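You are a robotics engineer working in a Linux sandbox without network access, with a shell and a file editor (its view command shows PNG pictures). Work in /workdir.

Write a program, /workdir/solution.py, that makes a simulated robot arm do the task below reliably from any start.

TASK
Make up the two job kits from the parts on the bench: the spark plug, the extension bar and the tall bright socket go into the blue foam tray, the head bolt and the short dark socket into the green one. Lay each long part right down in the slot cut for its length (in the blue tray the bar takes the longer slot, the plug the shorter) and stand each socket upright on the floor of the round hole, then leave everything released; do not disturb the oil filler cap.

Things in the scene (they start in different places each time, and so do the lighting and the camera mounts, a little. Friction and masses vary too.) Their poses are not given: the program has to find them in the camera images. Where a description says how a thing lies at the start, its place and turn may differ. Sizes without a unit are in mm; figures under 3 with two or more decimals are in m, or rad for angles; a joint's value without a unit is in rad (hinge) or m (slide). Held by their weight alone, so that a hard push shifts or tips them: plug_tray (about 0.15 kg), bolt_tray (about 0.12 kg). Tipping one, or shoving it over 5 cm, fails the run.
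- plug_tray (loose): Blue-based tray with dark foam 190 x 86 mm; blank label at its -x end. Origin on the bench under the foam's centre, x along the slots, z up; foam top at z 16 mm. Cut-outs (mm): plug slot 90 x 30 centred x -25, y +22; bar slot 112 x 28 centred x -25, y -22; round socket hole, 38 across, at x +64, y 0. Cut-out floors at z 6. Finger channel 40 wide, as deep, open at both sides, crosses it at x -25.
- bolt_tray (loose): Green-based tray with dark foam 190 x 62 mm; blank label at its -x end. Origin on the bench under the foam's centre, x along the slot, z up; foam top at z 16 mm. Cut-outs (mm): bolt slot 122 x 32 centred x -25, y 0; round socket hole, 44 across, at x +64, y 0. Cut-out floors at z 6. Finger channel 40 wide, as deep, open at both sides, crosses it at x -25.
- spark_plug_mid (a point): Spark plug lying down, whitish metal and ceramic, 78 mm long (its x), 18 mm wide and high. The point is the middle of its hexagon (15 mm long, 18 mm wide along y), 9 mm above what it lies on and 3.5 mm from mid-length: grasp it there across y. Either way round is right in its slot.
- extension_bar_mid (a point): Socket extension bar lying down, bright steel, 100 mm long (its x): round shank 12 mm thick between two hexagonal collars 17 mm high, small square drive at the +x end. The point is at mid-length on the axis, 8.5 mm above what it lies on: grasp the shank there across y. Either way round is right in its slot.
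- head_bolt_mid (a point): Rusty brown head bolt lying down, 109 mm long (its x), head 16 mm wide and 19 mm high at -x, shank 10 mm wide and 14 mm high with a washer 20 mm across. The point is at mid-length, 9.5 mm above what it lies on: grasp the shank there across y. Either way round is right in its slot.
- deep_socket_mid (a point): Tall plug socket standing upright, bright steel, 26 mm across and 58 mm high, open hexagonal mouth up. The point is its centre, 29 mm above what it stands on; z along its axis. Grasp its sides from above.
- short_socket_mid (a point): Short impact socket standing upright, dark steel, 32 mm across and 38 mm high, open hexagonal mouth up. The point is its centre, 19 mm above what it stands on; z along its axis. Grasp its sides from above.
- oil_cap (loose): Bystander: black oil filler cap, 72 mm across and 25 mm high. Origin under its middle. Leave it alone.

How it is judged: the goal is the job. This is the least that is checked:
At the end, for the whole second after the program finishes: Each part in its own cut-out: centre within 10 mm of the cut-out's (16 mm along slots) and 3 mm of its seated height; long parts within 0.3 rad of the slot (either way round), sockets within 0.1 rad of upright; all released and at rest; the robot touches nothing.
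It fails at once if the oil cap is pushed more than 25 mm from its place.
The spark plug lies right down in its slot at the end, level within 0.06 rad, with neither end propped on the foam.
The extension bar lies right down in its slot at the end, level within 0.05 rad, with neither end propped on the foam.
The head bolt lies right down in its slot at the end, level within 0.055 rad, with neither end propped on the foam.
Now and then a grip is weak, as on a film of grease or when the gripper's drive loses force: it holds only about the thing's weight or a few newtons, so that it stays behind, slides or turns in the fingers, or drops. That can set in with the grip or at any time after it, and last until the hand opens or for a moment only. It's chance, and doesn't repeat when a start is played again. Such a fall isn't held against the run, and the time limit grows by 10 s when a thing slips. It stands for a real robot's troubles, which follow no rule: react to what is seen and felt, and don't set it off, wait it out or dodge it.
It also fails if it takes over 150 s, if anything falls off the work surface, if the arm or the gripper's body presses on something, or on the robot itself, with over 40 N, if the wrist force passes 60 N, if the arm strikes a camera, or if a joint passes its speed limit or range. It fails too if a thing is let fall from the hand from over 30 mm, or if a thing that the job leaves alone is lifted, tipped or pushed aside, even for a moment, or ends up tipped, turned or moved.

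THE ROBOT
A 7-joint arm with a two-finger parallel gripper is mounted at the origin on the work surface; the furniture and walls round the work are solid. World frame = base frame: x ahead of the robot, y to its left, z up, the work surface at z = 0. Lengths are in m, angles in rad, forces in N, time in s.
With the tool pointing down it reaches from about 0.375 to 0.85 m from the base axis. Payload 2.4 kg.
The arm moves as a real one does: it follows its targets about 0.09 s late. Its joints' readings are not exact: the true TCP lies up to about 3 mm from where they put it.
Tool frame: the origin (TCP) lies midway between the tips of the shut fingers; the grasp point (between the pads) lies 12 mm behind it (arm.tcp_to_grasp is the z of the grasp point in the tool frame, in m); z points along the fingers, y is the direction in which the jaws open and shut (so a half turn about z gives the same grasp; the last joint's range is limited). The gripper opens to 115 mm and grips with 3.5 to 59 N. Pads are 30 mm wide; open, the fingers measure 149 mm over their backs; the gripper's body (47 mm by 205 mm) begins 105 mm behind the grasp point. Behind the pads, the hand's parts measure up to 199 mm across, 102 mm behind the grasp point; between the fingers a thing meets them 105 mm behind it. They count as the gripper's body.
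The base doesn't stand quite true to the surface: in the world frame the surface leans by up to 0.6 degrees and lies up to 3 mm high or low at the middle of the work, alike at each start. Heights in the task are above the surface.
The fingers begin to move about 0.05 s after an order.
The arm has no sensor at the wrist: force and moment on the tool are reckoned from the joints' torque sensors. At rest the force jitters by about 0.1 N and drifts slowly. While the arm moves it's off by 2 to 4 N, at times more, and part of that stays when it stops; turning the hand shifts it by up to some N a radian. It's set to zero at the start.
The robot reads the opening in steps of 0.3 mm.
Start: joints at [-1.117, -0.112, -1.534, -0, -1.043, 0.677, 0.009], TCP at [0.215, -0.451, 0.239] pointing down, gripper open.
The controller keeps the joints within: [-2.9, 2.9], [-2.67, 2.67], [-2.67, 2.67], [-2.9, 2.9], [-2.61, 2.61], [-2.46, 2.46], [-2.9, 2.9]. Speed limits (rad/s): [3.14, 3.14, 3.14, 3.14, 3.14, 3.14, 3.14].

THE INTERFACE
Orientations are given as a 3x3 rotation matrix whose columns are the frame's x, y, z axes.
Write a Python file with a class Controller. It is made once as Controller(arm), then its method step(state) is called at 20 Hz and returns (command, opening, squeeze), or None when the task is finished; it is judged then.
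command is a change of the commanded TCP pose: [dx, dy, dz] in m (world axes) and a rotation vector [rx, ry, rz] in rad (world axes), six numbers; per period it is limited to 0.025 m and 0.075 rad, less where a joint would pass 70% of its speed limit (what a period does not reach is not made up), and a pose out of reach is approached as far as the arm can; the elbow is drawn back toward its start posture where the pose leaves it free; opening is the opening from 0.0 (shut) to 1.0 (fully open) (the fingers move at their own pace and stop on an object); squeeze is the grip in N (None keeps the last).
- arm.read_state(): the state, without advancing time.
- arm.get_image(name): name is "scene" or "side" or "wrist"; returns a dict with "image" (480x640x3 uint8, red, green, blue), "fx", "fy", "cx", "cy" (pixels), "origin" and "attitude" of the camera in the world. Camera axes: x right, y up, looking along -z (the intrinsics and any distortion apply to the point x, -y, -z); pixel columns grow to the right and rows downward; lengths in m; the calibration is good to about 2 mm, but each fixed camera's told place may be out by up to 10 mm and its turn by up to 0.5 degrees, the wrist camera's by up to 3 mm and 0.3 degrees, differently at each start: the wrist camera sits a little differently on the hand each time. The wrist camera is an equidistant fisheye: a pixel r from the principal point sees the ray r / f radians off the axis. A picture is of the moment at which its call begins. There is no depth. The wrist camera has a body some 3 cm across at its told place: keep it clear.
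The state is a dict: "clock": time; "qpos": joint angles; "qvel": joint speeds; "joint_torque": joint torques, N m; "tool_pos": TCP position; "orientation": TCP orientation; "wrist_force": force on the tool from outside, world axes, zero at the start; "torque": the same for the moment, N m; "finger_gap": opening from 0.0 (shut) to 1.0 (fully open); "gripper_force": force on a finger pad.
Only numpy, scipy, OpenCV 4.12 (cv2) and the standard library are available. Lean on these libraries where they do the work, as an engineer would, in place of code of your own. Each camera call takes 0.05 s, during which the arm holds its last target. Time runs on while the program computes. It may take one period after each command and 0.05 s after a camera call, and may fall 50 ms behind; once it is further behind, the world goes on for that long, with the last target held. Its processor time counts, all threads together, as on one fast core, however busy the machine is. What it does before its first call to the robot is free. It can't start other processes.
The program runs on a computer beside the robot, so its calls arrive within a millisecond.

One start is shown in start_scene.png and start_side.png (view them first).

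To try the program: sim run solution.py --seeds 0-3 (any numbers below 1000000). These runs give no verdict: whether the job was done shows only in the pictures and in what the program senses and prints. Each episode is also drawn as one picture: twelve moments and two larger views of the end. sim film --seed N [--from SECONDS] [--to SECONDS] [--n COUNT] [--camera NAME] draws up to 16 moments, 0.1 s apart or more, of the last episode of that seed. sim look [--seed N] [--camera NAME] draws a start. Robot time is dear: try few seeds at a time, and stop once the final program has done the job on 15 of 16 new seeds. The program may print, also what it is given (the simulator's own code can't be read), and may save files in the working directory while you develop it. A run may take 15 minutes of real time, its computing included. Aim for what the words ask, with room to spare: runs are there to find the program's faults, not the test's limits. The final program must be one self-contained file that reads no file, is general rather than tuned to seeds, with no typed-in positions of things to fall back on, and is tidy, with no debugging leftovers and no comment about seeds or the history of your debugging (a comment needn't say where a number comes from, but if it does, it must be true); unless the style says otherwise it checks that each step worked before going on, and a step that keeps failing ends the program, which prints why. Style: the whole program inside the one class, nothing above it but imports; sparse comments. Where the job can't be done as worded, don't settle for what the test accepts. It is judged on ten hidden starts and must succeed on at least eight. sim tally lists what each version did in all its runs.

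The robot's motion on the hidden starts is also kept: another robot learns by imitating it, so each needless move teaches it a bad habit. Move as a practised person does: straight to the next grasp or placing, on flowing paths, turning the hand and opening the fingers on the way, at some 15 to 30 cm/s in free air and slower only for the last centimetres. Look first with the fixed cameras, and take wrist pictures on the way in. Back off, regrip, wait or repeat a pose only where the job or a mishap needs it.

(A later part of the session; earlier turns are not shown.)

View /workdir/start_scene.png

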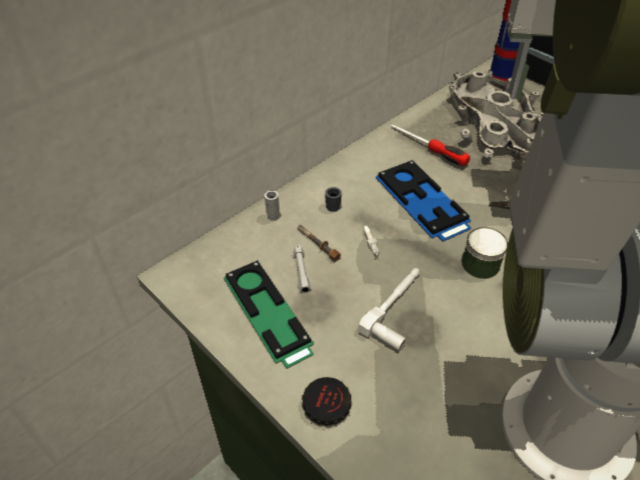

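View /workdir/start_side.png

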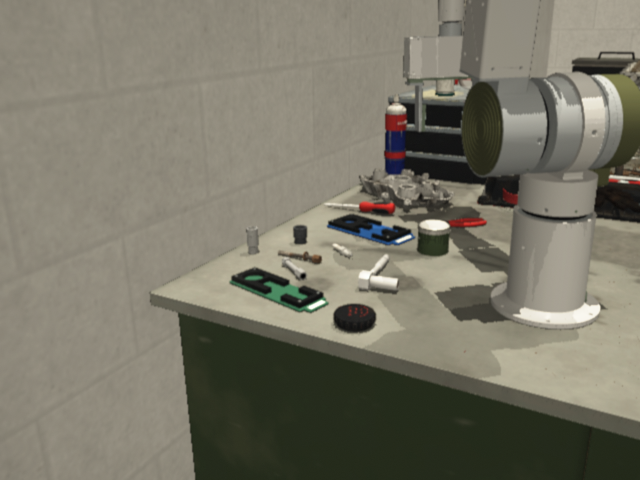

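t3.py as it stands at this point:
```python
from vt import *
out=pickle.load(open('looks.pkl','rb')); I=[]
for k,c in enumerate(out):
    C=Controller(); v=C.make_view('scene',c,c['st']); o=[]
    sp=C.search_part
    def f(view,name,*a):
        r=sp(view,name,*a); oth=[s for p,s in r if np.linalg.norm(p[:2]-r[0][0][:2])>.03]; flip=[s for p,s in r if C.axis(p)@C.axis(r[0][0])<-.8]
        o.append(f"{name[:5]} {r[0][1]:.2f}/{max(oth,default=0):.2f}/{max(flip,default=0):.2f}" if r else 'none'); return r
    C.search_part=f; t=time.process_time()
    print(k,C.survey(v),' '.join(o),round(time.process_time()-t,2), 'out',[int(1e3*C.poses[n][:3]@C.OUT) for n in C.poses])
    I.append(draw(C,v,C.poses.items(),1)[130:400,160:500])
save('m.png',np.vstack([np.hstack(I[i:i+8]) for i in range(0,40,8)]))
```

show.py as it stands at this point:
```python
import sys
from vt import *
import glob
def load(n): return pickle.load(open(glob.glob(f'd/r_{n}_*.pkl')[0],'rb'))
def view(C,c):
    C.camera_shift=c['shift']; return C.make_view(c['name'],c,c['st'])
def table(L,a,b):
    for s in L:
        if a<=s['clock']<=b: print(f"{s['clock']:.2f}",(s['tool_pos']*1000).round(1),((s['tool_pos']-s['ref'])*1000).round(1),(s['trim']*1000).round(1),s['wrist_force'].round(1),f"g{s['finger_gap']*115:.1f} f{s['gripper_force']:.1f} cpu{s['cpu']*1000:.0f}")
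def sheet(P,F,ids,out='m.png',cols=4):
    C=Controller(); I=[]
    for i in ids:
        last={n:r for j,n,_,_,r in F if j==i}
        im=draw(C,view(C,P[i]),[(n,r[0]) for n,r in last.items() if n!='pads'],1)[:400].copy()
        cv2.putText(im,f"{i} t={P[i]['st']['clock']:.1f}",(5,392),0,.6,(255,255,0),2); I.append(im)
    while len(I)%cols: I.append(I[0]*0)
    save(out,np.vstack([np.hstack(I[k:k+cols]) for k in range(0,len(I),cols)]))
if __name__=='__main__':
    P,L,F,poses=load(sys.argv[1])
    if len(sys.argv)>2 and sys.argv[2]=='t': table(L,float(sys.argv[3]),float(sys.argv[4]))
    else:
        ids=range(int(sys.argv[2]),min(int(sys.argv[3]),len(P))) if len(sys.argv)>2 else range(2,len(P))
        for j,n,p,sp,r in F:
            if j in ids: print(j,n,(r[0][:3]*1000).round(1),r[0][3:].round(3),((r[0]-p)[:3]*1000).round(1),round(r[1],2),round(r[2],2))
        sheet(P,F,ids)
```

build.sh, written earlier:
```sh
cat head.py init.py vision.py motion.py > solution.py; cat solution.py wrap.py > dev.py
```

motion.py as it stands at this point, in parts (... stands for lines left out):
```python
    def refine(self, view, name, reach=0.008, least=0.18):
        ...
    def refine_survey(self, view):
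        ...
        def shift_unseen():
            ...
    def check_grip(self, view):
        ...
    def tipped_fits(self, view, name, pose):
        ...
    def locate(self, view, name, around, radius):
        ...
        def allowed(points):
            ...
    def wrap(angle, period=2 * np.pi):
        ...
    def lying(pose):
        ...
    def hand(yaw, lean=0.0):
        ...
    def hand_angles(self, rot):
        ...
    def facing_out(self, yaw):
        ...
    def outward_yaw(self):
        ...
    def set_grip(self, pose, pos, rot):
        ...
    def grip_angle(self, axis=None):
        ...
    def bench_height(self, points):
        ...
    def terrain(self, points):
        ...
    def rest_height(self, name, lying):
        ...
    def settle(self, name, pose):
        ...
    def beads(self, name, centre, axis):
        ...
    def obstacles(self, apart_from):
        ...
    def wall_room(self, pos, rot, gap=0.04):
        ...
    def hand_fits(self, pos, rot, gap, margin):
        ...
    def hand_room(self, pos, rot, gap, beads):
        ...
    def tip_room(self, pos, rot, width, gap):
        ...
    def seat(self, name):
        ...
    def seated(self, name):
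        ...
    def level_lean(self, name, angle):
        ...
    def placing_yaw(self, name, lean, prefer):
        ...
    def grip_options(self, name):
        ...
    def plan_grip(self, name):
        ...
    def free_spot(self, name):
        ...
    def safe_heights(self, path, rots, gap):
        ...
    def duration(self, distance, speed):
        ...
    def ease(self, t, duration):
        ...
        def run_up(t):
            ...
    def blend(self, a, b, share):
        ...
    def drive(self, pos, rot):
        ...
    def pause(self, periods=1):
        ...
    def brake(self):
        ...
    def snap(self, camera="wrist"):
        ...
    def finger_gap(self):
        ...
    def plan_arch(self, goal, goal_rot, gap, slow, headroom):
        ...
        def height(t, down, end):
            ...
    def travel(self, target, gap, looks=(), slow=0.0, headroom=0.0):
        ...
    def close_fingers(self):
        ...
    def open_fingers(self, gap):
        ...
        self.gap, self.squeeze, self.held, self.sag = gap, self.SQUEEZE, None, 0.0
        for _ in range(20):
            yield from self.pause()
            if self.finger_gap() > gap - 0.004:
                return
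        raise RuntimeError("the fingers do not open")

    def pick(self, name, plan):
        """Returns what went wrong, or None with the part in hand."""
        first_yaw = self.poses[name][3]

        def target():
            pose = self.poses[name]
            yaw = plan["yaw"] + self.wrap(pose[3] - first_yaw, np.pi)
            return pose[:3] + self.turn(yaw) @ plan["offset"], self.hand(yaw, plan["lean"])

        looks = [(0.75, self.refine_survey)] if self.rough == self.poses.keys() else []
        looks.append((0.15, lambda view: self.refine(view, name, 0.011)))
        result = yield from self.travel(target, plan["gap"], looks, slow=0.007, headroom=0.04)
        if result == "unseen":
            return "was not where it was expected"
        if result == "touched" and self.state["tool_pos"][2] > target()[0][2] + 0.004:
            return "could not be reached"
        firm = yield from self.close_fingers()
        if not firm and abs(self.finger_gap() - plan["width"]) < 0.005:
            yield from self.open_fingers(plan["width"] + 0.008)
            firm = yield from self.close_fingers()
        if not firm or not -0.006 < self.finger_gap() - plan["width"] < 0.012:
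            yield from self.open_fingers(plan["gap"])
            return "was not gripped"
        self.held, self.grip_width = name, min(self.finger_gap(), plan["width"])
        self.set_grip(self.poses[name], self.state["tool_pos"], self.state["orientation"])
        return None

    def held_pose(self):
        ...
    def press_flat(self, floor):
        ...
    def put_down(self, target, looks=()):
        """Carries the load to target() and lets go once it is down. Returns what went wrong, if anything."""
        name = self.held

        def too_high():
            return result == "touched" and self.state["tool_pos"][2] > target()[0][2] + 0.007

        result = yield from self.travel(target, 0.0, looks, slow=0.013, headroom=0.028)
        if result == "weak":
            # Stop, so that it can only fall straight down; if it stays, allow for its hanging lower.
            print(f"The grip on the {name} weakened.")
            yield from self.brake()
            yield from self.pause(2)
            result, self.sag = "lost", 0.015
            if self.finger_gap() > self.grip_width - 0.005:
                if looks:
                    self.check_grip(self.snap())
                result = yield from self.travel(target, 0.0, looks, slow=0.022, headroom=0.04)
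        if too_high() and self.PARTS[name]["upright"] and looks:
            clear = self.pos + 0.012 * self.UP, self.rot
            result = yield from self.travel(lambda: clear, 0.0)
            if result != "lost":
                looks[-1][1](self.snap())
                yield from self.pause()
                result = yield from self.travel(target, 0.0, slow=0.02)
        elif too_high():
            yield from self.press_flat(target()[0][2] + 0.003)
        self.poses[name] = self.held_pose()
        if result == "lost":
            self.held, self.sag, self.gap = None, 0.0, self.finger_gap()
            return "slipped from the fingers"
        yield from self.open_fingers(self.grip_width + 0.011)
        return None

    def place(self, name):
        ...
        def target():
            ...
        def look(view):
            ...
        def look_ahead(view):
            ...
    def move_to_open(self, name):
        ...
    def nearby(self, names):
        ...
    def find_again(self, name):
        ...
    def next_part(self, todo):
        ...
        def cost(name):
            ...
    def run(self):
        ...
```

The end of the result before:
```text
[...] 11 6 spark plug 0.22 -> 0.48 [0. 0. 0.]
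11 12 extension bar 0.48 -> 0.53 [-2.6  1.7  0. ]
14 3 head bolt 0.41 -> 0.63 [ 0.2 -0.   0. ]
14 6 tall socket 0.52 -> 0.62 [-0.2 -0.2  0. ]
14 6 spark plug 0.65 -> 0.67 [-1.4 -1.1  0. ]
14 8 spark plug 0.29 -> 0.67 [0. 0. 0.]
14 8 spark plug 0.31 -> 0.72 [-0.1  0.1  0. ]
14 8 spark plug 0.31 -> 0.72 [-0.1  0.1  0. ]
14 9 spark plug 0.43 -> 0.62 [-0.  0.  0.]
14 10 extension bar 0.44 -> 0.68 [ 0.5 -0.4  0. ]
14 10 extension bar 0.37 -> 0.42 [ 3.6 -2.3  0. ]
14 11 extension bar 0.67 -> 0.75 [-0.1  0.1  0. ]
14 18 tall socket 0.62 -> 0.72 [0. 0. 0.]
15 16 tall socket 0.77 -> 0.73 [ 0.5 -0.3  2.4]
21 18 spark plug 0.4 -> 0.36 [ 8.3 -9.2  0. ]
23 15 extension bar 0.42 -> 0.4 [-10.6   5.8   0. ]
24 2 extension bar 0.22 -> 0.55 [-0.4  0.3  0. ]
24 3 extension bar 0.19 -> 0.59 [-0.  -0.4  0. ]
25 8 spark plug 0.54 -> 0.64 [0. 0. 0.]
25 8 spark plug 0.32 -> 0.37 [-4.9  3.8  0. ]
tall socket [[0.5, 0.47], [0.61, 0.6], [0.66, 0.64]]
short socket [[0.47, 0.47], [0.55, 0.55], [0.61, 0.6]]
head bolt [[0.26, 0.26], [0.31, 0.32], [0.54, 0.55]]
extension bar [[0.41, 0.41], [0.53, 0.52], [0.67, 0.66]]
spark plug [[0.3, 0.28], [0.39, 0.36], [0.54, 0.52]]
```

```bash
cd /workdir && python3 t3.py | cut -c1-140; sim run dev.py --seeds 32; sim run dev.py --seeds 38
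```

```text
0 None tall  0.63/0.26/0.00 short 0.60/0.15/0.00 head  0.64/0.28/0.41 exten 0.70/0.25/0.61 spark 0.65/0.26/0.55 0.52 out [474, 446, 559, 621
1 None tall  0.65/0.20/0.00 short 0.62/0.24/0.00 head  0.66/0.28/0.46 exten 0.64/0.24/0.53 spark 0.65/0.23/0.58 0.39 out [484, 468, 595, 582
2 None tall  0.61/0.22/0.00 short 0.62/0.15/0.00 head  0.67/0.33/0.45 exten 0.69/0.31/0.57 spark 0.66/0.27/0.59 0.46 out [502, 511, 541, 543
3 None tall  0.63/0.09/0.00 short 0.63/0.23/0.00 head  0.67/0.33/0.45 exten 0.65/0.29/0.55 spark 0.64/0.30/0.57 0.43 out [493, 463, 578, 541
4 None tall  0.63/0.16/0.00 short 0.61/0.17/0.00 head  0.67/0.31/0.43 exten 0.70/0.25/0.58 spark 0.62/0.24/0.55 0.38 out [506, 440, 607, 604
5 None tall  0.57/0.13/0.00 short 0.62/0.21/0.00 head  0.66/0.29/0.46 exten 0.65/0.12/0.54 spark 0.63/0.30/0.57 0.39 out [480, 500, 535, 612
6 None tall  0.56/0.18/0.00 short 0.60/0.18/0.00 head  0.69/0.25/0.49 exten 0.67/0.26/0.55 spark 0.64/0.29/0.56 0.39 out [505, 501, 627, 577
7 None tall  0.58/0.17/0.00 short 0.58/0.25/0.00 head  0.66/0.32/0.43 exten 0.70/0.32/0.59 spark 0.60/0.40/0.53 0.42 out [506, 481, 525, 605
8 None tall  0.63/0.17/0.00 short 0.57/0.18/0.00 head  0.65/0.26/0.49 exten 0.66/0.28/0.55 spark 0.59/0.25/0.52 0.43 out [474, 480, 557, 593
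9 None tall  0.64/0.21/0.00 short 0.66/0.24/0.00 head  0.66/0.36/0.48 exten 0.65/0.25/0.56 spark 0.63/0.21/0.57 0.32 out [476, 526, 594, 538
10 None tall  0.61/0.37/0.00 short 0.54/0.16/0.00 head  0.61/0.32/0.42 exten 0.66/0.28/0.55 spark 0.65/0.37/0.56 0.43 out [511, 505, 544, 55
11 None tall  0.62/0.25/0.00 short 0.62/0.17/0.00 head  0.66/0.29/0.46 exten 0.66/0.33/0.58 spark 0.71/0.34/0.64 0.46 out [444, 470, 555, 57
12 None tall  0.61/0.20/0.00 short 0.49/0.22/0.00 head  0.59/0.26/0.40 exten 0.68/0.25/0.57 spark 0.64/0.28/0.57 0.33 out [511, 475, 624, 57
13 None tall  0.65/0.08/0.00 short 0.65/0.22/0.00 head  0.63/0.36/0.44 exten 0.67/0.23/0.56 spark 0.68/0.28/0.59 0.37 out [464, 500, 531, 60
14 None tall  0.58/0.30/0.00 short 0.55/0.23/0.00 head  0.63/0.29/0.41 exten 0.68/0.27/0.58 spark 0.70/0.23/0.58 0.39 out [474, 482, 610, 60
15 None tall  0.65/0.17/0.00 short 0.63/0.15/0.00 head  0.61/0.29/0.43 exten 0.64/0.24/0.51 spark 0.62/0.34/0.57 0.43 out [493, 535, 586, 53
16 None tall  0.61/0.09/0.00 short 0.59/0.19/0.00 head  0.66/0.29/0.47 exten 0.65/0.25/0.56 spark 0.62/0.22/0.55 0.43 out [516, 451, 602, 57
17 None tall  0.64/0.22/0.00 short 0.62/0.17/0.00 head  0.63/0.35/0.43 exten 0.67/0.29/0.55 spark 0.66/0.39/0.57 0.41 out [513, 426, 527, 60
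18 None tall  0.63/0.21/0.00 short 0.61/0.24/0.00 head  0.66/0.32/0.45 exten 0.69/0.23/0.58 spark 0.63/0.41/0.54 0.38 out [487, 468, 545, 61
19 None tall  0.64/0.10/0.00 short 0.61/0.20/0.00 head  0.67/0.33/0.42 exten 0.65/0.30/0.56 spark 0.67/0.28/0.62 0.44 out [487, 504, 566, 50
20 None tall  0.52/0.13/0.00 short 0.62/0.26/0.00 head  0.62/0.33/0.45 exten 0.64/0.25/0.55 spark 0.68/0.26/0.61 0.42 out [448, 468, 629, 55
21 None tall  0.60/0.13/0.00 short 0.60/0.14/0.00 head  0.64/0.32/0.43 exten 0.63/0.22/0.54 spark 0.60/0.21/0.53 0.42 out [491, 443, 532, 51
22 None tall  0.67/0.26/0.00 short 0.57/0.23/0.00 head  0.59/0.28/0.40 exten 0.66/0.26/0.56 spark 0.62/0.24/0.57 0.48 out [488, 509, 593, 57
23 None tall  0.60/0.21/0.00 short 0.56/0.18/0.00 head  0.64/0.33/0.45 exten 0.64/0.29/0.55 spark 0.73/0.20/0.63 0.43 out [492, 514, 576, 53
24 None tall  0.67/0.19/0.00 short 0.55/0.22/0.00 head  0.68/0.33/0.46 exten 0.64/0.28/0.55 spark 0.65/0.36/0.59 0.38 out [452, 450, 532, 55
25 None tall  0.63/0.11/0.00 short 0.63/0.13/0.00 head  0.57/0.19/0.42 exten 0.66/0.29/0.57 spark 0.69/0.15/0.61 0.41 out [531, 465, 549, 61
26 None tall  0.57/0.13/0.00 short 0.61/0.16/0.00 head  0.66/0.32/0.49 exten 0.67/0.27/0.54 spark 0.61/0.31/0.51 0.36 out [501, 478, 624, 62
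27 None tall  0.62/0.12/0.00 short 0.64/0.18/0.00 head  0.65/0.28/0.45 exten 0.69/0.22/0.59 spark 0.62/0.25/0.50 0.37 out [452, 515, 566, 56
28 None tall  0.62/0.20/0.00 short 0.53/0.16/0.00 head  0.62/0.31/0.40 exten 0.67/0.27/0.54 spark 0.61/0.26/0.53 0.44 out [494, 527, 584, 54
29 None tall  0.63/0.25/0.00 short 0.61/0.17/0.00 head  0.68/0.30/0.47 exten 0.68/0.24/0.58 spark 0.69/0.46/0.59 0.41 out [416, 454, 575, 52
30 None tall  0.65/0.14/0.00 short 0.59/0.18/0.00 head  0.61/0.32/0.42 exten 0.66/0.26/0.54 spark 0.63/0.35/0.51 0.5 out [520, 495, 519, 517
31 None tall  0.55/0.13/0.00 short 0.55/0.22/0.00 head  0.57/0.25/0.41 exten 0.62/0.21/0.56 spark 0.59/0.25/0.53 0.51 out [475, 525, 537, 58
32 None tall  0.59/0.09/0.00 short 0.64/0.21/0.00 head  0.68/0.30/0.47 exten 0.66/0.22/0.61 spark 0.59/0.30/0.54 0.41 out [465, 450, 606, 60
33 None tall  0.58/0.27/0.00 short 0.59/0.23/0.00 head  0.62/0.27/0.44 exten 0.68/0.28/0.58 spark 0.66/0.27/0.56 0.47 out [511, 531, 563, 60
34 None tall  0.64/0.25/0.00 short 0.53/0.16/0.00 head  0.63/0.28/0.40 exten 0.71/0.25/0.61 spark 0.61/0.28/0.54 0.4 out [479, 516, 545, 533
35 None tall  0.53/0.20/0.00 short 0.65/0.24/0.00 head  0.62/0.33/0.46 exten 0.66/0.26/0.54 spark 0.66/0.26/0.58 0.36 out [470, 442, 628, 61
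36 None tall  0.65/0.14/0.00 short 0.62/0.14/0.00 head  0.65/0.34/0.46 exten 0.65/0.26/0.53 spark 0.64/0.29/0.57 0.43 out [521, 464, 593, 55
37 None tall  0.56/0.25/0.00 short 0.49/0.21/0.00 head  0.58/0.27/0.42 exten 0.68/0.26/0.58 spark 0.53/0.26/0.46 0.45 out [472, 484, 615, 57
38 None tall  0.63/0.09/0.00 short 0.64/0.15/0.00 head  0.66/0.31/0.45 exten 0.66/0.13/0.58 spark 0.62/0.33/0.57 0.35 out [472, 487, 562, 52
39 None tall  0.62/0.21/0.00 short 0.56/0.24/0.00 head  0.64/0.30/0.42 exten 0.70/0.23/0.61 spark 0.64/0.31/0.58 0.39 out [475, 507, 607, 60
seed 32: ran (44.25 s, 1.4 s of it while the program computed)
  peaks (forces smoothed over 0.04 s; joint_speed as a share of its limit): {'wrist_N': 7.12, 'joint_speed': 0.29}
  printed:
    The extension bar had to be moved into the open.
    The grip on the short socket weakened.
    The short socket slipped from the fingers.
    The grip on the short socket weakened.
    The short socket slipped from the fingers.
    Both kits are made up.
    0.0 PLAN extension bar cost=4.0 yaw=0.941 lean=0.0 width=0.1 gap=0.115 room=0.112 direct=0.0 offset=[ 0. -0.  0.]
    6.0 extension bar touched err [ 0.2 -1.   1.4] lean 0.00
    6.1 FIND extension bar from [ 0.457 -0.251  0.008 -0.6    0.   ]
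    8.1 found [ 0.455 -0.251  0.008  5.679  0.   ]
    12.4 extension bar touched err [ 0.7 -0.7  0.7] lean 0.00 | seated True [ 0.3 -1.4] sc 0.76
    17.3 head bolt None err [ 0.6  0.2 -0. ] lean 0.00 | seated True [-0.  -0.1] sc 0.57
    22.1 spark plug touched err [ 1.1 -0.3  1.4] lean 0.00 | seated True [ 1.4 -1.2] sc 0.63
    27.2 tall socket touched err [ 1.6 -0.8  1.3] lean 0.25 | seated True [ 1.7 -0.7] sc 0.73
    30.9 short socket weak err [ 97.2 -85.2  -5. ] lean 0.25
    31.6 short socket lost err [ 94.4 -86.2  20.5] lean 0.25
    31.6 FIND short socket from [ 0.604 -0.102  0.045  0.     1.571]
    33.6 found [ 0.607 -0.102  0.02   0.     1.571] | seated True [-0.  -0.1] sc 0.00
    35.5 short socket weak err [ 98.5 -85.9  -5. ] lean 0.25
    36.3 short socket lost err [ 95.5 -86.   20.3] lean 0.25
    36.3 FIND short socket from [ 0.605 -0.102  0.045  0.     1.571]
    38.2 found [ 0.606 -0.103  0.02   0.     1.571] | seated True [-0.  -0.1] sc 0.00
    41.8 short socket touched err [2.2 0.4 1.7] lean 0.25 | seated True [1.8 0.4] sc 0.81
    r_26_3222.pkl shift [0.7 0.1 2.1] z [-0.5, 1.2] weak [16.56] 42
seed 32 drawn, picture: /workdir/pics/film_27_32.png
1 run
seed 38: ran (33.45 s, 0.7 s of it while the program computed)
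  peaks (forces smoothed over 0.04 s; joint_speed as a share of its limit): {'wrist_N': 6.63, 'joint_speed': 0.23}
  printed:
    The grip on the spark plug weakened.
    The spark plug slipped from the fingers.
    Both kits are made up.
    5.9 extension bar touched err [0.3 0.5 0.6] lean 0.00 | seated True [-0.1  0.3] sc 0.78
    8.5 spark plug weak err [ 106.8 -173.9   -5.5] lean 0.00
    9.2 spark plug lost err [ 106.2 -174.2    9. ] lean 0.00
    9.2 FIND spark plug from [ 0.484 -0.092  0.024 -0.636  0.   ]
    10.9 found [ 0.483 -0.093  0.009  5.688  0.   ]
    10.9 PLAN head bolt cost=2.362 yaw=-0.648 lean=0.0 width=0.01 gap=0.018 room=0.003 direct=1.0 offset=[ 0.001 -0.    -0.005]
    15.2 head bolt touched err [ 0.9 -0.3  0.9] lean 0.00 | seated True [ 0.3 -0.4] sc 0.47
    20.2 spark plug touched err [ 1.2 -0.3  0.5] lean 0.00 | seated True [ 1.9 -0.4] sc 0.64
    25.6 tall socket touched err [1.  0.1 0.8] lean 0.00 | seated True [1.3 0.2] sc 0.67
    30.9 short socket touched err [ 1.3 -0.4  1.7] lean 0.00 | seated True [ 1.1 -0.3] sc 0.62
    r_27_3257.pkl shift [-1.   1.2  1.8] z [2.3, -1.6] weak [8.51] 12
seed 38 drawn, picture: /workdir/pics/film_28_38.png
1 run
```

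```bash
cd /workdir && python3 show.py 26 t 30.1 31.9; echo; python3 show.py 26 t 34.9 36.4; echo; python3 show.py 26 t 16.3 17.6
```

View /workdir/pics/film_27_32.png

```text
30.11 [ 606.2 -100.3   24.8] [-1.2  0.9  3.4] [0. 0. 0.] [-0.6  0.4  0.8] g56.1 f0.0 cpu1
30.16 [ 607.  -100.6   22.9] [-0.4  0.5  2.5] [0. 0. 0.] [ 0.2 -0.9  0.9] g56.1 f0.0 cpu0
30.21 [ 607.4 -100.8   21.6] [0.  0.3 1.8] [0. 0. 0.] [ 0.3 -0.5  0.5] g56.1 f0.0 cpu0
30.26 [ 607.7 -101.    20.7] [0.4 0.2 1.2] [0. 0. 0.] [ 0.5 -0.   0.8] g56.1 f0.0 cpu0
30.31 [ 607.9 -101.2   20.2] [ 0.6 -0.   0.7] [0. 0. 0.] [0.8 0.3 1.1] g56.1 f0.0 cpu0
30.36 [ 607.9 -101.3   19.7] [ 0.5 -0.1  0.2] [0. 0. 0.] [1.  0.8 1.3] g56.1 f0.0 cpu0
30.41 [ 607.8 -101.4   19.5] [ 0.5 -0.2  0.1] [0. 0. 0.] [1.1 0.9 1.4] g56.1 f0.0 cpu0
30.46 [ 607.8 -101.4   19.6] [ 0.5 -0.2  0.1] [0. 0. 0.] [0.9 1.  1.5] g53.2 f0.0 cpu0
30.51 [ 608.  -101.5   19.6] [ 0.6 -0.3  0.1] [0. 0. 0.] [1.  0.8 1.1] g48.3 f0.0 cpu0
30.56 [ 608.  -101.5   19.6] [ 0.6 -0.3  0.1] [0. 0. 0.] [1.1 1.  1.2] g42.5 f0.0 cpu0
30.61 [ 607.8 -101.5   19.5] [ 0.5 -0.4  0. ] [0. 0. 0.] [1.3 0.8 1.1] g36.5 f0.0 cpu0
30.66 [ 607.8 -101.6   19.5] [ 0.5 -0.4 -0.2] [0. 0. 0.] [1.4 1.  0.7] g31.2 f35.2 cpu4
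30.71 [ 607.8 -101.6   19.5] [ 0.5 -0.4 -1. ] [0. 0. 0.] [1.2 1.  1.2] g31.2 f35.0 cpu0
30.76 [ 607.8 -101.6   19.5] [ 0.4 -0.4 -2.5] [0. 0. 0.] [1.2 1.1 1.3] g31.2 f35.0 cpu0
30.81 [ 607.8 -101.6   19.5] [ 0.4 -0.4 -4.1] [0. 0. 0.] [1.3 1.  1.2] g31.2 f35.0 cpu1
30.86 [ 607.8 -101.6   19.4] [ 0.5 -0.4 -5.1] [0. 0. 0.] [1.3 1.2 1.4] g31.5 f16.4 cpu0
30.91 [ 607.8 -101.6   19.4] [ 0.5 -0.4 -5.8] [0. 0. 0.] [1.4 1.1 1.1] g31.7 f11.1 cpu0
30.96 [ 607.6 -101.5   19.5] [ 0.3 -0.3 -5.8] [0. 0. 0.] [2.1 1.  0.1] g31.7 f10.5 cpu0
31.01 [ 606.3 -101.4   19.8] [-1.1 -0.2 -5.5] [0. 0. 0.] [ 1.2  0.7 -0.7] g31.7 f10.5 cpu0
31.06 [ 605.5 -101.3   20.2] [-1.9 -0.1 -5.2] [0. 0. 0.] [ 0.5  0.7 -0.9] g31.7 f10.5 cpu27
31.16 [ 605.5 -101.3   21.2] [-1.8 -0.2 -5. ] [0. 0. 0.] [ 0.6  0.7 -0.5] g31.5 f10.5 cpu1
31.21 [ 605.7 -101.4   21.8] [-1.7 -0.2 -5.9] [0. 0. 0.] [ 0.3  0.5 -0.5] g31.5 f10.5 cpu0
31.26 [ 605.9 -101.4   22.8] [-1.5 -0.3 -6.5] [0. 0. 0.] [ 0.5  0.3 -0.8] g31.5 f10.5 cpu0
31.31 [ 606.  -101.5   24.2] [-1.3 -0.3 -6.7] [0. 0. 0.] [ 0.7  1.  -1.6] g31.5 f10.5 cpu0
31.36 [ 606.3 -101.6   26.2] [-1.  -0.4 -7.2] [0. 0. 0.] [ 0.4  0.9 -2. ] g31.5 f10.5 cpu0
31.41 [ 606.9 -101.7   28.5] [-0.3 -0.6 -9.4] [0. 0. 0.] [ 0.7  1.1 -2.2] g31.5 f10.5 cpu0
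31.46 [ 607.1 -101.7   30.9] [  0.3  -1.3 -13.3] [0. 0. 0.] [-0.3  0.2 -3. ] g31.5 f10.5 cpu1
31.51 [ 606.5 -101.7   33.7] [  0.8  -3.  -17.7] [0. 0. 0.] [ 0.  -0.2 -3.1] g31.2 f10.5 cpu0
31.56 [ 605.2 -101.6   38.1] [  1.5  -6.  -20.3] [0. 0. 0.] [-0.7  0.1 -1. ] g28.1 f1.1 cpu1
31.61 [ 604.8 -101.8   44.9] [  2.4  -8.2 -18.1] [0. 0. 0.] [ 0.5 -1.4 -2.3] g15.5 f0.0 cpu0
31.66 [ 604.9 -101.    53.3] [  3.5  -8.8 -12.7] [0. 0. 0.] [ 1.5 -2.3 -0.6] g5.8 f0.0 cpu0
31.71 [605.  -97.8  61.4] [ 4.1 -6.5 -6.5] [0. 0. 0.] [-0.2 -0.6  0.8] g8.4 f0.0 cpu0
31.76 [605.3 -95.   67.3] [ 4.8 -4.3 -1.9] [0. 0. 0.] [ 1.1 -0.5  1.5] g12.6 f0.0 cpu0
31.81 [604.3 -93.8  70.1] [ 4.  -3.4  0. ] [0. 0. 0.] [ 0.8 -1.6  0.2] g14.4 f0.0 cpu0
31.86 [602.5 -92.7  70.7] [ 2.2 -2.3  0.5] [0. 0. 0.] [ 1.4 -1.4 -0.2] g15.2 f0.0 cpu0

34.91 [ 608.8 -102.7   21.1] [ 0.5 -0.4  1.6] [0. 0. 0.] [-0.4 -0.7  0.9] g56.1 f0.0 cpu0
34.96 [ 609.  -102.7   20.4] [ 0.6 -0.4  0.9] [0. 0. 0.] [-0.3 -0.4  1.1] g56.1 f0.0 cpu0
35.01 [ 608.9 -102.6   19.8] [ 0.5 -0.3  0.4] [0. 0. 0.] [-0.1 -0.5  1.1] g56.1 f0.0 cpu0
35.06 [ 608.8 -102.6   19.6] [ 0.4 -0.3  0.1] [0. 0. 0.] [-0.2 -0.2  1.3] g56.1 f0.0 cpu0
35.11 [ 608.9 -102.6   19.6] [ 0.5 -0.3  0.1] [0. 0. 0.] [-0.6 -0.2  1.7] g53.2 f0.0 cpu0
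35.16 [ 609.  -102.6   19.6] [ 0.6 -0.3  0.2] [0. 0. 0.] [-0.5 -0.3  1.8] g48.3 f0.0 cpu0
35.21 [ 609.  -102.7   19.6] [ 0.7 -0.3  0.2] [0. 0. 0.] [-0.6 -0.4  1.7] g42.5 f0.0 cpu0
35.26 [ 608.9 -102.6   19.5] [ 0.5 -0.3  0.1] [0. 0. 0.] [-0.7 -0.3  1.8] g36.5 f0.0 cpu0
35.31 [ 608.9 -102.6   19.5] [ 0.5 -0.3 -0.2] [0. 0. 0.] [-0.3 -0.1  2.3] g31.2 f35.2 cpu5
35.36 [ 608.9 -102.6   19.5] [ 0.5 -0.3 -1. ] [0. 0. 0.] [-0.4 -0.2  1.9] g31.2 f35.0 cpu0
35.41 [ 608.9 -102.6   19.5] [ 0.5 -0.3 -2.5] [0. 0. 0.] [-0.3 -0.   1.9] g31.2 f35.0 cpu0
35.46 [ 608.9 -102.6   19.5] [ 0.5 -0.3 -4.1] [0. 0. 0.] [-0.2 -0.1  1.5] g31.2 f35.0 cpu0
35.51 [ 608.9 -102.6   19.4] [ 0.5 -0.3 -5.1] [0. 0. 0.] [-0.2 -0.1  1.6] g31.7 f6.4 cpu0
35.56 [ 608.9 -102.6   19.4] [ 0.5 -0.3 -5.8] [0. 0. 0.] [-0.2  0.1  1.6] g31.7 f3.9 cpu0
35.61 [ 608.7 -102.6   19.5] [ 0.3 -0.3 -5.7] [0. 0. 0.] [ 0.6 -0.1  0.8] g31.7 f3.7 cpu0
35.66 [ 607.7 -102.5   19.9] [-0.7 -0.2 -5.3] [0. 0. 0.] [-0.2 -0.5  0.6] g31.7 f3.6 cpu0
35.71 [ 607.1 -102.4   20.6] [-1.3 -0.1 -4.8] [0. 0. 0.] [ 0.5 -0.1 -0. ] g31.7 f3.6 cpu30
35.81 [ 606.8 -102.4   21.3] [-1.6 -0.1 -4.9] [0. 0. 0.] [ 0.4 -0.1 -0.6] g31.7 f3.6 cpu0
35.86 [ 606.8 -102.4   21.9] [-1.6 -0.1 -5.8] [0. 0. 0.] [ 0.6 -0.2 -0.7] g31.7 f3.6 cpu0
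35.91 [ 606.9 -102.5   22.8] [-1.4 -0.2 -6.5] [0. 0. 0.] [ 0.4 -0.1 -1. ] g31.7 f3.6 cpu0
35.96 [ 607.1 -102.5   24.2] [-1.3 -0.2 -6.7] [0. 0. 0.] [-0.6 -0.1 -1.4] g31.7 f3.6 cpu1
36.01 [ 607.4 -102.6   26.2] [-1.  -0.3 -7.2] [0. 0. 0.] [-0.6  0.  -1.3] g31.7 f3.6 cpu0
36.06 [ 608.  -102.8   28.5] [-0.3 -0.5 -9.3] [0. 0. 0.] [-0.1 -0.4 -0.9] g31.7 f3.6 cpu0
36.11 [ 608.2 -102.9   30.9] [  0.3  -1.3 -13.3] [0. 0. 0.] [ 0.2 -0.4 -1.4] g31.7 f3.6 cpu0
36.16 [ 607.6 -102.7   33.7] [  0.8  -2.8 -17.6] [0. 0. 0.] [ 1.3 -0.1 -1.8] g31.5 f3.6 cpu0
36.21 [ 606.5 -102.5   38.1] [  1.8  -5.7 -20.3] [0. 0. 0.] [ 0.7 -0.  -0.5] g29.6 f0.2 cpu0
36.26 [ 605.8 -101.8   44.7] [  2.5  -7.1 -18.3] [0. 0. 0.] [-0.7 -0.7 -1. ] g17.0 f0.0 cpu1
36.31 [605.9 -99.6  53. ] [  3.4  -6.2 -13. ] [0. 0. 0.] [-0.5 -2.   0. ] g6.6 f0.0 cpu0
36.36 [606.  -96.3  61.1] [ 4.1 -3.7 -6.9] [0. 0. 0.] [1.  0.3 1.2] g9.2 f0.0 cpu0

16.31 [455.9  43.4  37. ] [-2.6 -9.   0.8] [0. 0. 0.] [0.2 0.9 0.5] g9.4 f35.0 cpu1
16.36 [456.8  48.6  36.9] [-1.9 -4.8  2.2] [0. 0. 0.] [-0.1  0.1 -1.6] g9.4 f35.0 cpu1
16.41 [457.6  51.7  36.8] [-0.9  0.3  6.9] [0. 0. 0.] [ 0.3 -0.9 -1.1] g9.4 f35.0 cpu12
16.51 [458.6  53.5  35.3] [0.3 3.8 9.7] [0. 0. 0.] [ 0.9 -0.3  0.2] g9.4 f21.9 cpu11
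16.56 [458.4  53.1  34. ] [ 0.2  4.6 12.4] [0. 0. 0.] [ 0.  -1.1  1. ] g9.4 f17.7 cpu1
16.61 [460.6  52.7  31.8] [ 2.4  5.  13. ] [0. 0. 0.] [0.9 0.2 2.2] g9.4 f17.2 cpu0
16.66 [461.8  51.1  27.6] [ 3.6  3.8 10.8] [0. 0. 0.] [2.5 0.3 1.1] g9.4 f17.2 cpu0
16.71 [459.9  49.5  22.5] [1.7 2.4 7.6] [0. 0. 0.] [ 0.1 -0.  -1.4] g9.4 f17.2 cpu0
16.76 [457.3  48.4  18.4] [-0.8  1.5  5.3] [0. 0. 0.] [-0.6 -1.1 -0.3] g9.4 f17.2 cpu1
16.81 [456.9  47.6  15.7] [-1.3  0.8  4.3] [0. 0. 0.] [ 1.  -1.2  0.2] g9.4 f17.2 cpu0
16.86 [458.   47.3  14. ] [-0.2  0.5  3.9] [0. 0. 0.] [ 1.2 -1.   1.2] g9.4 f17.2 cpu0
16.91 [458.9  47.2  12.6] [0.7 0.4 3.2] [0. 0. 0.] [ 0.8 -0.4  1. ] g9.4 f17.2 cpu0
16.96 [458.8  46.9  11. ] [0.6 0.2 2.1] [0. 0. 0.] [1.2 0.1 0.6] g9.4 f17.2 cpu0
17.01 [458.5  46.9   9.8] [0.3 0.1 0.9] [0. 0. 0.] [ 0.5 -0.1  2.4] g9.4 f17.2 cpu0
17.06 [458.6  46.8   9.3] [0.4 0.  0.4] [0. 0. 0.] [ 0.9 -0.1  2.4] g9.4 f17.2 cpu0
17.11 [458.7  46.7   9. ] [ 0.5 -0.   0.2] [0. 0. 0.] [1.1 0.2 2.4] g9.4 f17.2 cpu0
17.16 [458.8  46.7   8.9] [ 0.6 -0.1  0. ] [0. 0. 0.] [ 1.  -0.1  2.3] g9.4 f17.2 cpu0
17.21 [458.8  46.7   8.9] [ 0.6 -0.1  0. ] [0. 0. 0.] [ 0.8 -0.2  2.5] g9.4 f17.2 cpu0
17.26 [458.8  46.6   8.8] [ 0.6 -0.1 -0. ] [0. 0. 0.] [ 0.7 -0.   2.6] g9.4 f17.2 cpu0
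17.31 [458.8  46.6   8.8] [ 0.6 -0.1 -0.1] [0. 0. 0.] [ 0.7 -0.1  2.2] g9.4 f17.2 cpu0
17.36 [458.6  46.4   8.6] [ 0.4 -0.4 -0.3] [0. 0. 0.] [ 0.8 -1.   2. ] g12.1 f0.7 cpu0
17.41 [458.3  45.8   8.6] [ 0.1 -0.9 -0.4] [0. 0. 0.] [ 0.3 -1.6  2.2] g16.8 f0.2 cpu45
17.51 [458.5  45.9   8.6] [ 0.3 -0.9 -1.2] [0. 0. 0.] [ 0.5 -1.7  3.2] g19.9 f1.1 cpu0
17.56 [458.5  45.8   8.6] [ 0.3 -0.9 -2.8] [0. 0. 0.] [ 0.1 -1.8  3.8] g20.2 f1.6 cpu0
```

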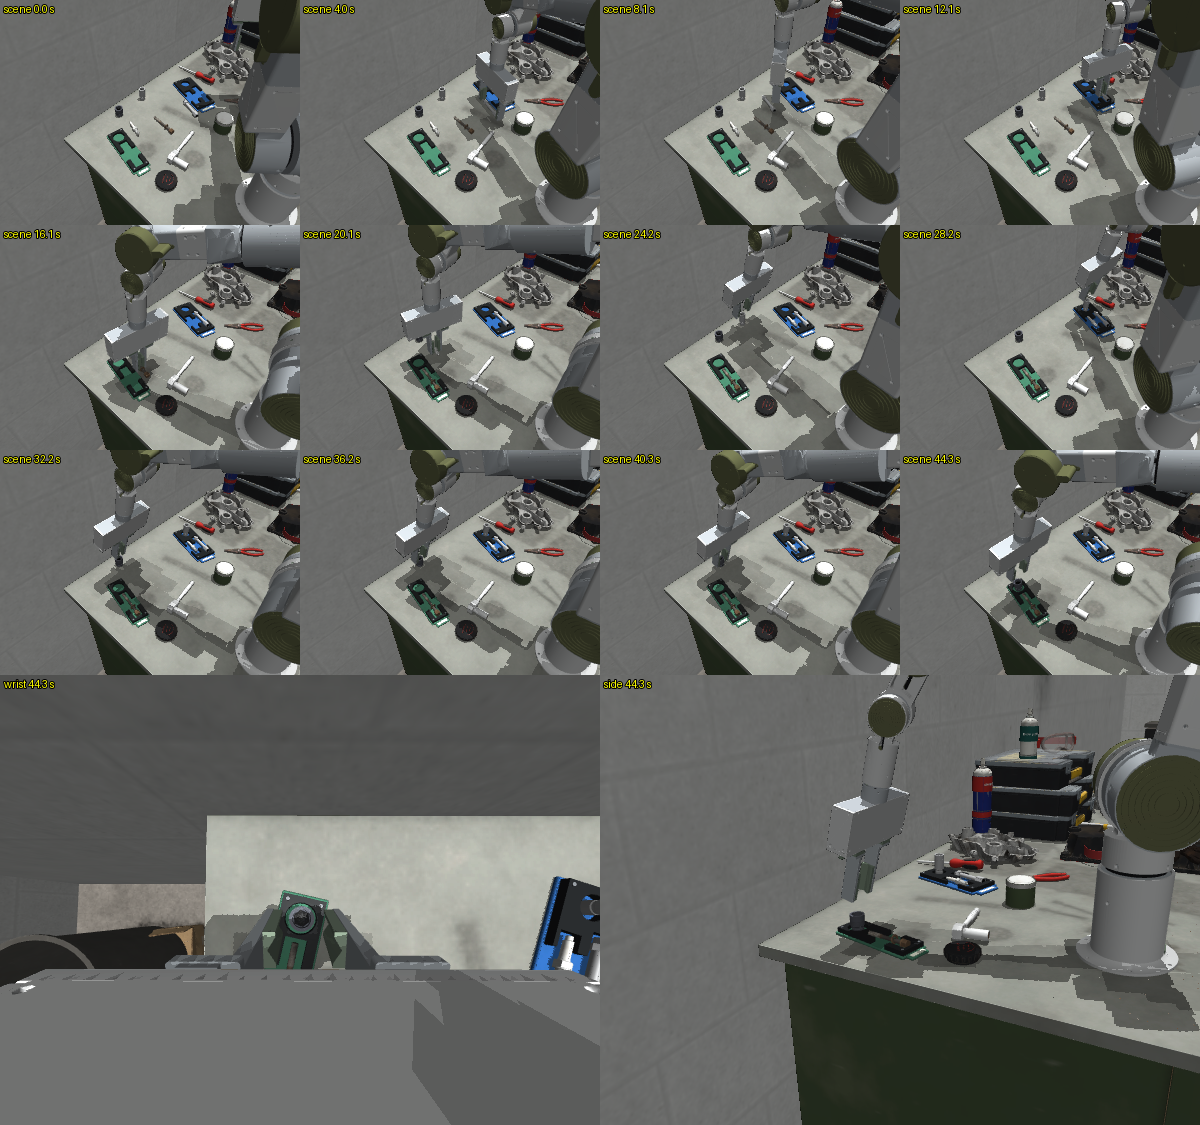

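```bash
cd /workdir && python3 - <<'E'
s=open('motion.py').read()
s=s.replace('''        name = self.held

        def too_high():''','''        name, gripped_at = self.held, (self.pos, self.rot)

        def too_high():''')
s=s.replace('''        result = yield from self.travel(target, 0.0, looks, slow=0.013, headroom=0.028)
        if result == "weak":
''','''        for _ in range(self.TRIES):
            result = yield from self.travel(target, 0.0, looks, slow=0.013, headroom=0.028)
            if result != "weak" or self.state["tool_pos"][2] > gripped_at[0][2] + 0.003:
                break
            print(f"The grip on the {name} gave way before the lift.")
            yield from self.regrip(*gripped_at)
        if result == "weak":
''')
s=s.replace('''    def pick(self, name, plan):''','''    def regrip(self, pos, rot):
        """Takes a fresh grip on a part that has not yet left its place."""
        name = self.held
        yield from self.drive(pos, rot)
        yield from self.pause()
        yield from self.open_fingers(self.grip_width + 0.008)
        yield from self.close_fingers()
        self.held = name

    def pick(self, name, plan):''')
open('motion.py','w').write(s)
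E
sh build.sh; echo "{'tall socket':(U(.7,1.4),7),'short socket':(U(.7,1.4),7),'spark plug':(U(.8,1.4),4),'extension bar':(U(.8,1.4),4),'head bolt':(U(.9,1.4),4)}" > inject.txt; sim run dev.py --seeds 16-18
```

```text
seed 16: ran (48.23 s, 1.83 s of it while the program computed)
  peaks (forces smoothed over 0.04 s; joint_speed as a share of its limit): {'wrist_N': 9.38, 'joint_speed': 0.32}
  printed:
    The grip on the extension bar weakened.
    The extension bar slipped from the fingers.
    The head bolt slipped from the fingers.
    The grip on the spark plug weakened.
    The spark plug slipped from the fingers.
    The grip on the tall socket gave way before the lift.
    The grip on the tall socket gave way before the lift.
    The grip on the short socket weakened.
    The short socket slipped from the fingers.
    Both kits are made up.
    4.1 INJECT extension bar
    4.2 extension bar weak err [-28.2  77.   30.1] lean 0.00
    4.6 FIND extension bar from [ 0.419 -0.327  0.039 -0.526  0.   ]
    6.6 found [ 0.439 -0.27   0.008  5.671  0.   ]
    10.2 extension bar touched err [ 2.1 -0.4  2. ] lean 0.15 | seated True [ 1.5 -0.9] sc 0.71
    14.1 INJECT head bolt
    14.5 head bolt lost err [ 2.8  4.3 27.9] lean 0.00
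    14.5 FIND head bolt from [ 0.477  0.086  0.043 -0.438  0.   ]
    16.4 found [0.485 0.081 0.022 5.8   0.1  ]
    19.4 head bolt touched err [0.9 0.1 2.1] lean 0.00 | seated True [-2.  -0.2] sc 0.28
    22.5 INJECT spark plug
    22.6 spark plug weak err [-97.2 158.5  29.5] lean 0.00
    23.1 FIND spark plug from [ 0.452 -0.19   0.04  -0.642  0.   ]
    24.9 found [ 0.453 -0.155  0.009  5.732  0.   ]
    28.5 spark plug touched err [ 1.2 -0.3  1.2] lean 0.00 | seated True [ 1.9 -0.4] sc 0.69
    31.9 tall socket weak err [ 26.4 287.3  -3.5] lean 0.25
    32.6 INJECT tall socket
    32.7 tall socket weak err [ 22.7 286.8  -2.9] lean 0.25
    35.0 GRIP moved [ 2.   0.  -0.5] 0.00
    35.6 tall socket touched err [ 1.7 -2.5  3.1] lean 0.25 | seated True [ 2.4 -2.5] sc 0.77
    39.6 INJECT short socket
    39.7 short socket weak err [ 52.1 -72.3  34.9] lean 0.10
    40.2 short socket lost err [ 25.4 -35.6  32.6] lean 0.10
    40.2 FIND short socket from [0.557 0.002 0.057 0.    1.571]
    42.2 found [ 0.559 -0.026  0.02   0.     1.571] | seated True [-1.5 -0.7] sc 0.29
    45.8 short socket touched err [0.7 0.1 1.4] lean 0.00 | seated True [0.6 0.2] sc 0.60
    r_30_3340.pkl shift [-1.2  0.2  2. ] z [-0.6, 1.8] weak [4.28] 25
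seed 17: ran (43.31 s, 1.71 s of it while the program computed)
  peaks (forces smoothed over 0.04 s; joint_speed as a share of its limit): {'wrist_N': 15.44, 'joint_speed': 0.43}
  printed:
    The spark plug slipped from the fingers.
    The grip on the short socket weakened.
    The short socket slipped from the fingers.
    The short socket did not go down into its cut-out.
    Both kits are made up.
    4.2 INJECT head bolt
    4.6 head bolt touched err [ 0.8 -0.1  4.1] lean 0.00 | seated True [ 4.8 -0.2] sc 0.65
    8.7 INJECT extension bar
    9.1 extension bar touched err [-0.2  0.7  6.5] lean 0.00 | seated True [5.6 0.2] sc 0.75
    12.3 INJECT spark plug
    12.8 spark plug lost err [ 3.   1.2 21.5] lean 0.00
    12.8 FIND spark plug from [ 0.541  0.066  0.037 -0.568  0.   ]
    14.7 found [0.542 0.075 0.016 5.758 0.   ] | seated True [5.5 0.2] sc 0.79
    17.9 spark plug None err [ 1.1 -0.5  0.3] lean 0.00 | seated True [ 1.2 -0.3] sc 0.71
    21.9 INJECT tall socket
    22.2 GRIP moved [-1.2  0.  26.9] -0.03
    22.6 tall socket touched err [ 3.9 -0.6  7.4] lean 0.08
    23.1 tall socket None err [ 1.  -0.4 -0.3] lean 0.08
    24.0 tall socket touched err [ 1.9 -1.5  7.4] lean 0.08 | seated True [ 1.7 -1.6] sc 0.77
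    27.7 INJECT short socket
    27.8 short socket weak err [58.8 94.  35.2] lean 0.25
    28.4 short socket lost err [34.  56.2 31.9] lean 0.25
    28.4 FIND short socket from [ 0.457 -0.338  0.054  0.     1.571]
    30.3 found [ 0.472 -0.36   0.015  4.3    0.   ] | seated True [ 4.5 -0. ] sc 0.73
    38.4 short socket touched err [-1.5  0.1  6.1] lean -0.82 | seated False [-5.2  6.4] sc 0.52
    38.5 FIND short socket from [ 0.405 -0.378  0.024  0.     1.571]
    41.5 found [ 0.4   -0.385  0.027  0.     1.571] | seated True [ 6.4 -0.4] sc 0.65
    r_28_3343.pkl shift [2.1 0.2 2.7] z [1.7, 1.6] weak [4.43] 19
seed 18: ran (46.44 s, 3.19 s of it while the program computed)
  peaks (forces smoothed over 0.04 s; joint_speed as a share of its limit): {'wrist_N': 19.39, 'joint_speed': 0.34}
  printed:
    The grip on the head bolt weakened.
    The head bolt slipped from the fingers.
    The head bolt was not gripped.
    The grip on the extension bar weakened.
    The extension bar slipped from the fingers.
    The grip on the spark plug weakened.
    The spark plug slipped from the fingers.
    The spark plug could not be reached.
    The spark plug could not be reached.
    The spark plug could not be reached.
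    The spark plug could not be reached.
    The spark plug could not be reached.
    Stopping: the spark plug failed 6 times.
    4.3 INJECT head bolt
    4.4 head bolt weak err [ 25.  -66.   30.4] lean 0.00
    4.8 FIND head bolt from [ 0.484  0.056  0.042 -0.581  0.   ]
    6.6 found [0.481 0.024 0.011 5.611 0.   ]
    6.6 PLAN head bolt cost=4.48 yaw=0.898 lean=0.0 width=0.109 gap=0.115 room=0.018 direct=0.0 offset=[-0.008  0.    -0.001]
    10.2 FIND head bolt from [0.482 0.024 0.011 5.61  0.   ]
    12.0 found [5.090e-01 2.000e-03 1.100e-02 5.595e+00 0.000e+00]
    15.0 INJECT extension bar
    15.1 extension bar weak err [-43.  149.7  29.3] lean 0.00
    15.5 FIND extension bar from [ 0.416 -0.19   0.041 -0.439  0.   ]
    17.3 found [ 0.423 -0.156  0.009  5.941  0.   ]
    20.8 extension bar touched err [ 1.  -0.2  0.9] lean 0.00 | seated True [ 0.6 -0.9] sc 0.75
    24.5 INJECT spark plug
    24.6 spark plug weak err [-17.6  46.2  30.2] lean 0.00
    25.0 FIND spark plug from [ 0.427 -0.256  0.042 -0.611  0.   ]
    26.9 found [ 0.434 -0.229  0.01   5.522  0.   ]
    26.9 PLAN spark plug cost=5.791 yaw=0.81 lean=0.1 width=0.078 gap=0.086 room=0.015 direct=0.0 offset=[-0.004 -0.     0.001]
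    29.7 None touched err [-0.3 -0.3  5.8] lean 0.10
    29.7 FIND spark plug from [ 0.434 -0.23   0.01   5.505  0.   ]
    31.9 found [ 0.434 -0.23   0.01   5.512  0.   ]
    31.9 PLAN spark plug cost=4.6 yaw=0.8 lean=0.0 width=0.078 gap=0.09 room=0.012 direct=0.0 offset=[ 0.    -0.    -0.001]
    33.5 None touched err [-0.4 -0.9  6.7] lean 0.00
    33.5 FIND spark plug from [ 0.434 -0.23   0.01   5.513  0.   ]
    35.7 found [ 0.434 -0.23   0.01   5.509  0.   ]
    35.7 PLAN spark plug cost=4.35 yaw=0.797 lean=0.0 width=0.078 gap=0.095 room=0.012 direct=0.0 offset=[ 0.     0.    -0.001]
    37.3 None touched err [-0.4 -1.2  7.2] lean 0.00
    37.3 FIND spark plug from [ 0.434 -0.23   0.01   5.512  0.   ]
    39.5 found [ 0.434 -0.23   0.01   5.51   0.   ]
    39.5 PLAN spark plug cost=4.35 yaw=0.798 lean=0.0 width=0.078 gap=0.095 room=0.011 direct=0.0 offset=[ 0.    -0.    -0.001]
    41.2 None touched err [-0.2 -1.1  7. ] lean 0.00
    41.2 FIND spark plug from [ 0.434 -0.23   0.01   5.514  0.   ]
    43.3 found [ 0.434 -0.23   0.01   5.517  0.   ]
    43.3 PLAN spark plug cost=4.15 yaw=0.805 lean=0.05 width=0.078 gap=0.102 room=0.011 direct=0.0 offset=[ 0.  0. -0.]
    45.0 None touched err [-0.4 -1.4  6.8] lean 0.05
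    r_29_3342.pkl shift [-1.4  1.1  2.3] z [0.2, 2.2] weak [4.48] 19
seed 16 drawn, picture: /workdir/pics/film_31_16.png
seed 17 drawn, picture: /workdir/pics/film_31_17.png
seed 18 drawn, picture: /workdir/pics/film_31_18.png
3 run
```

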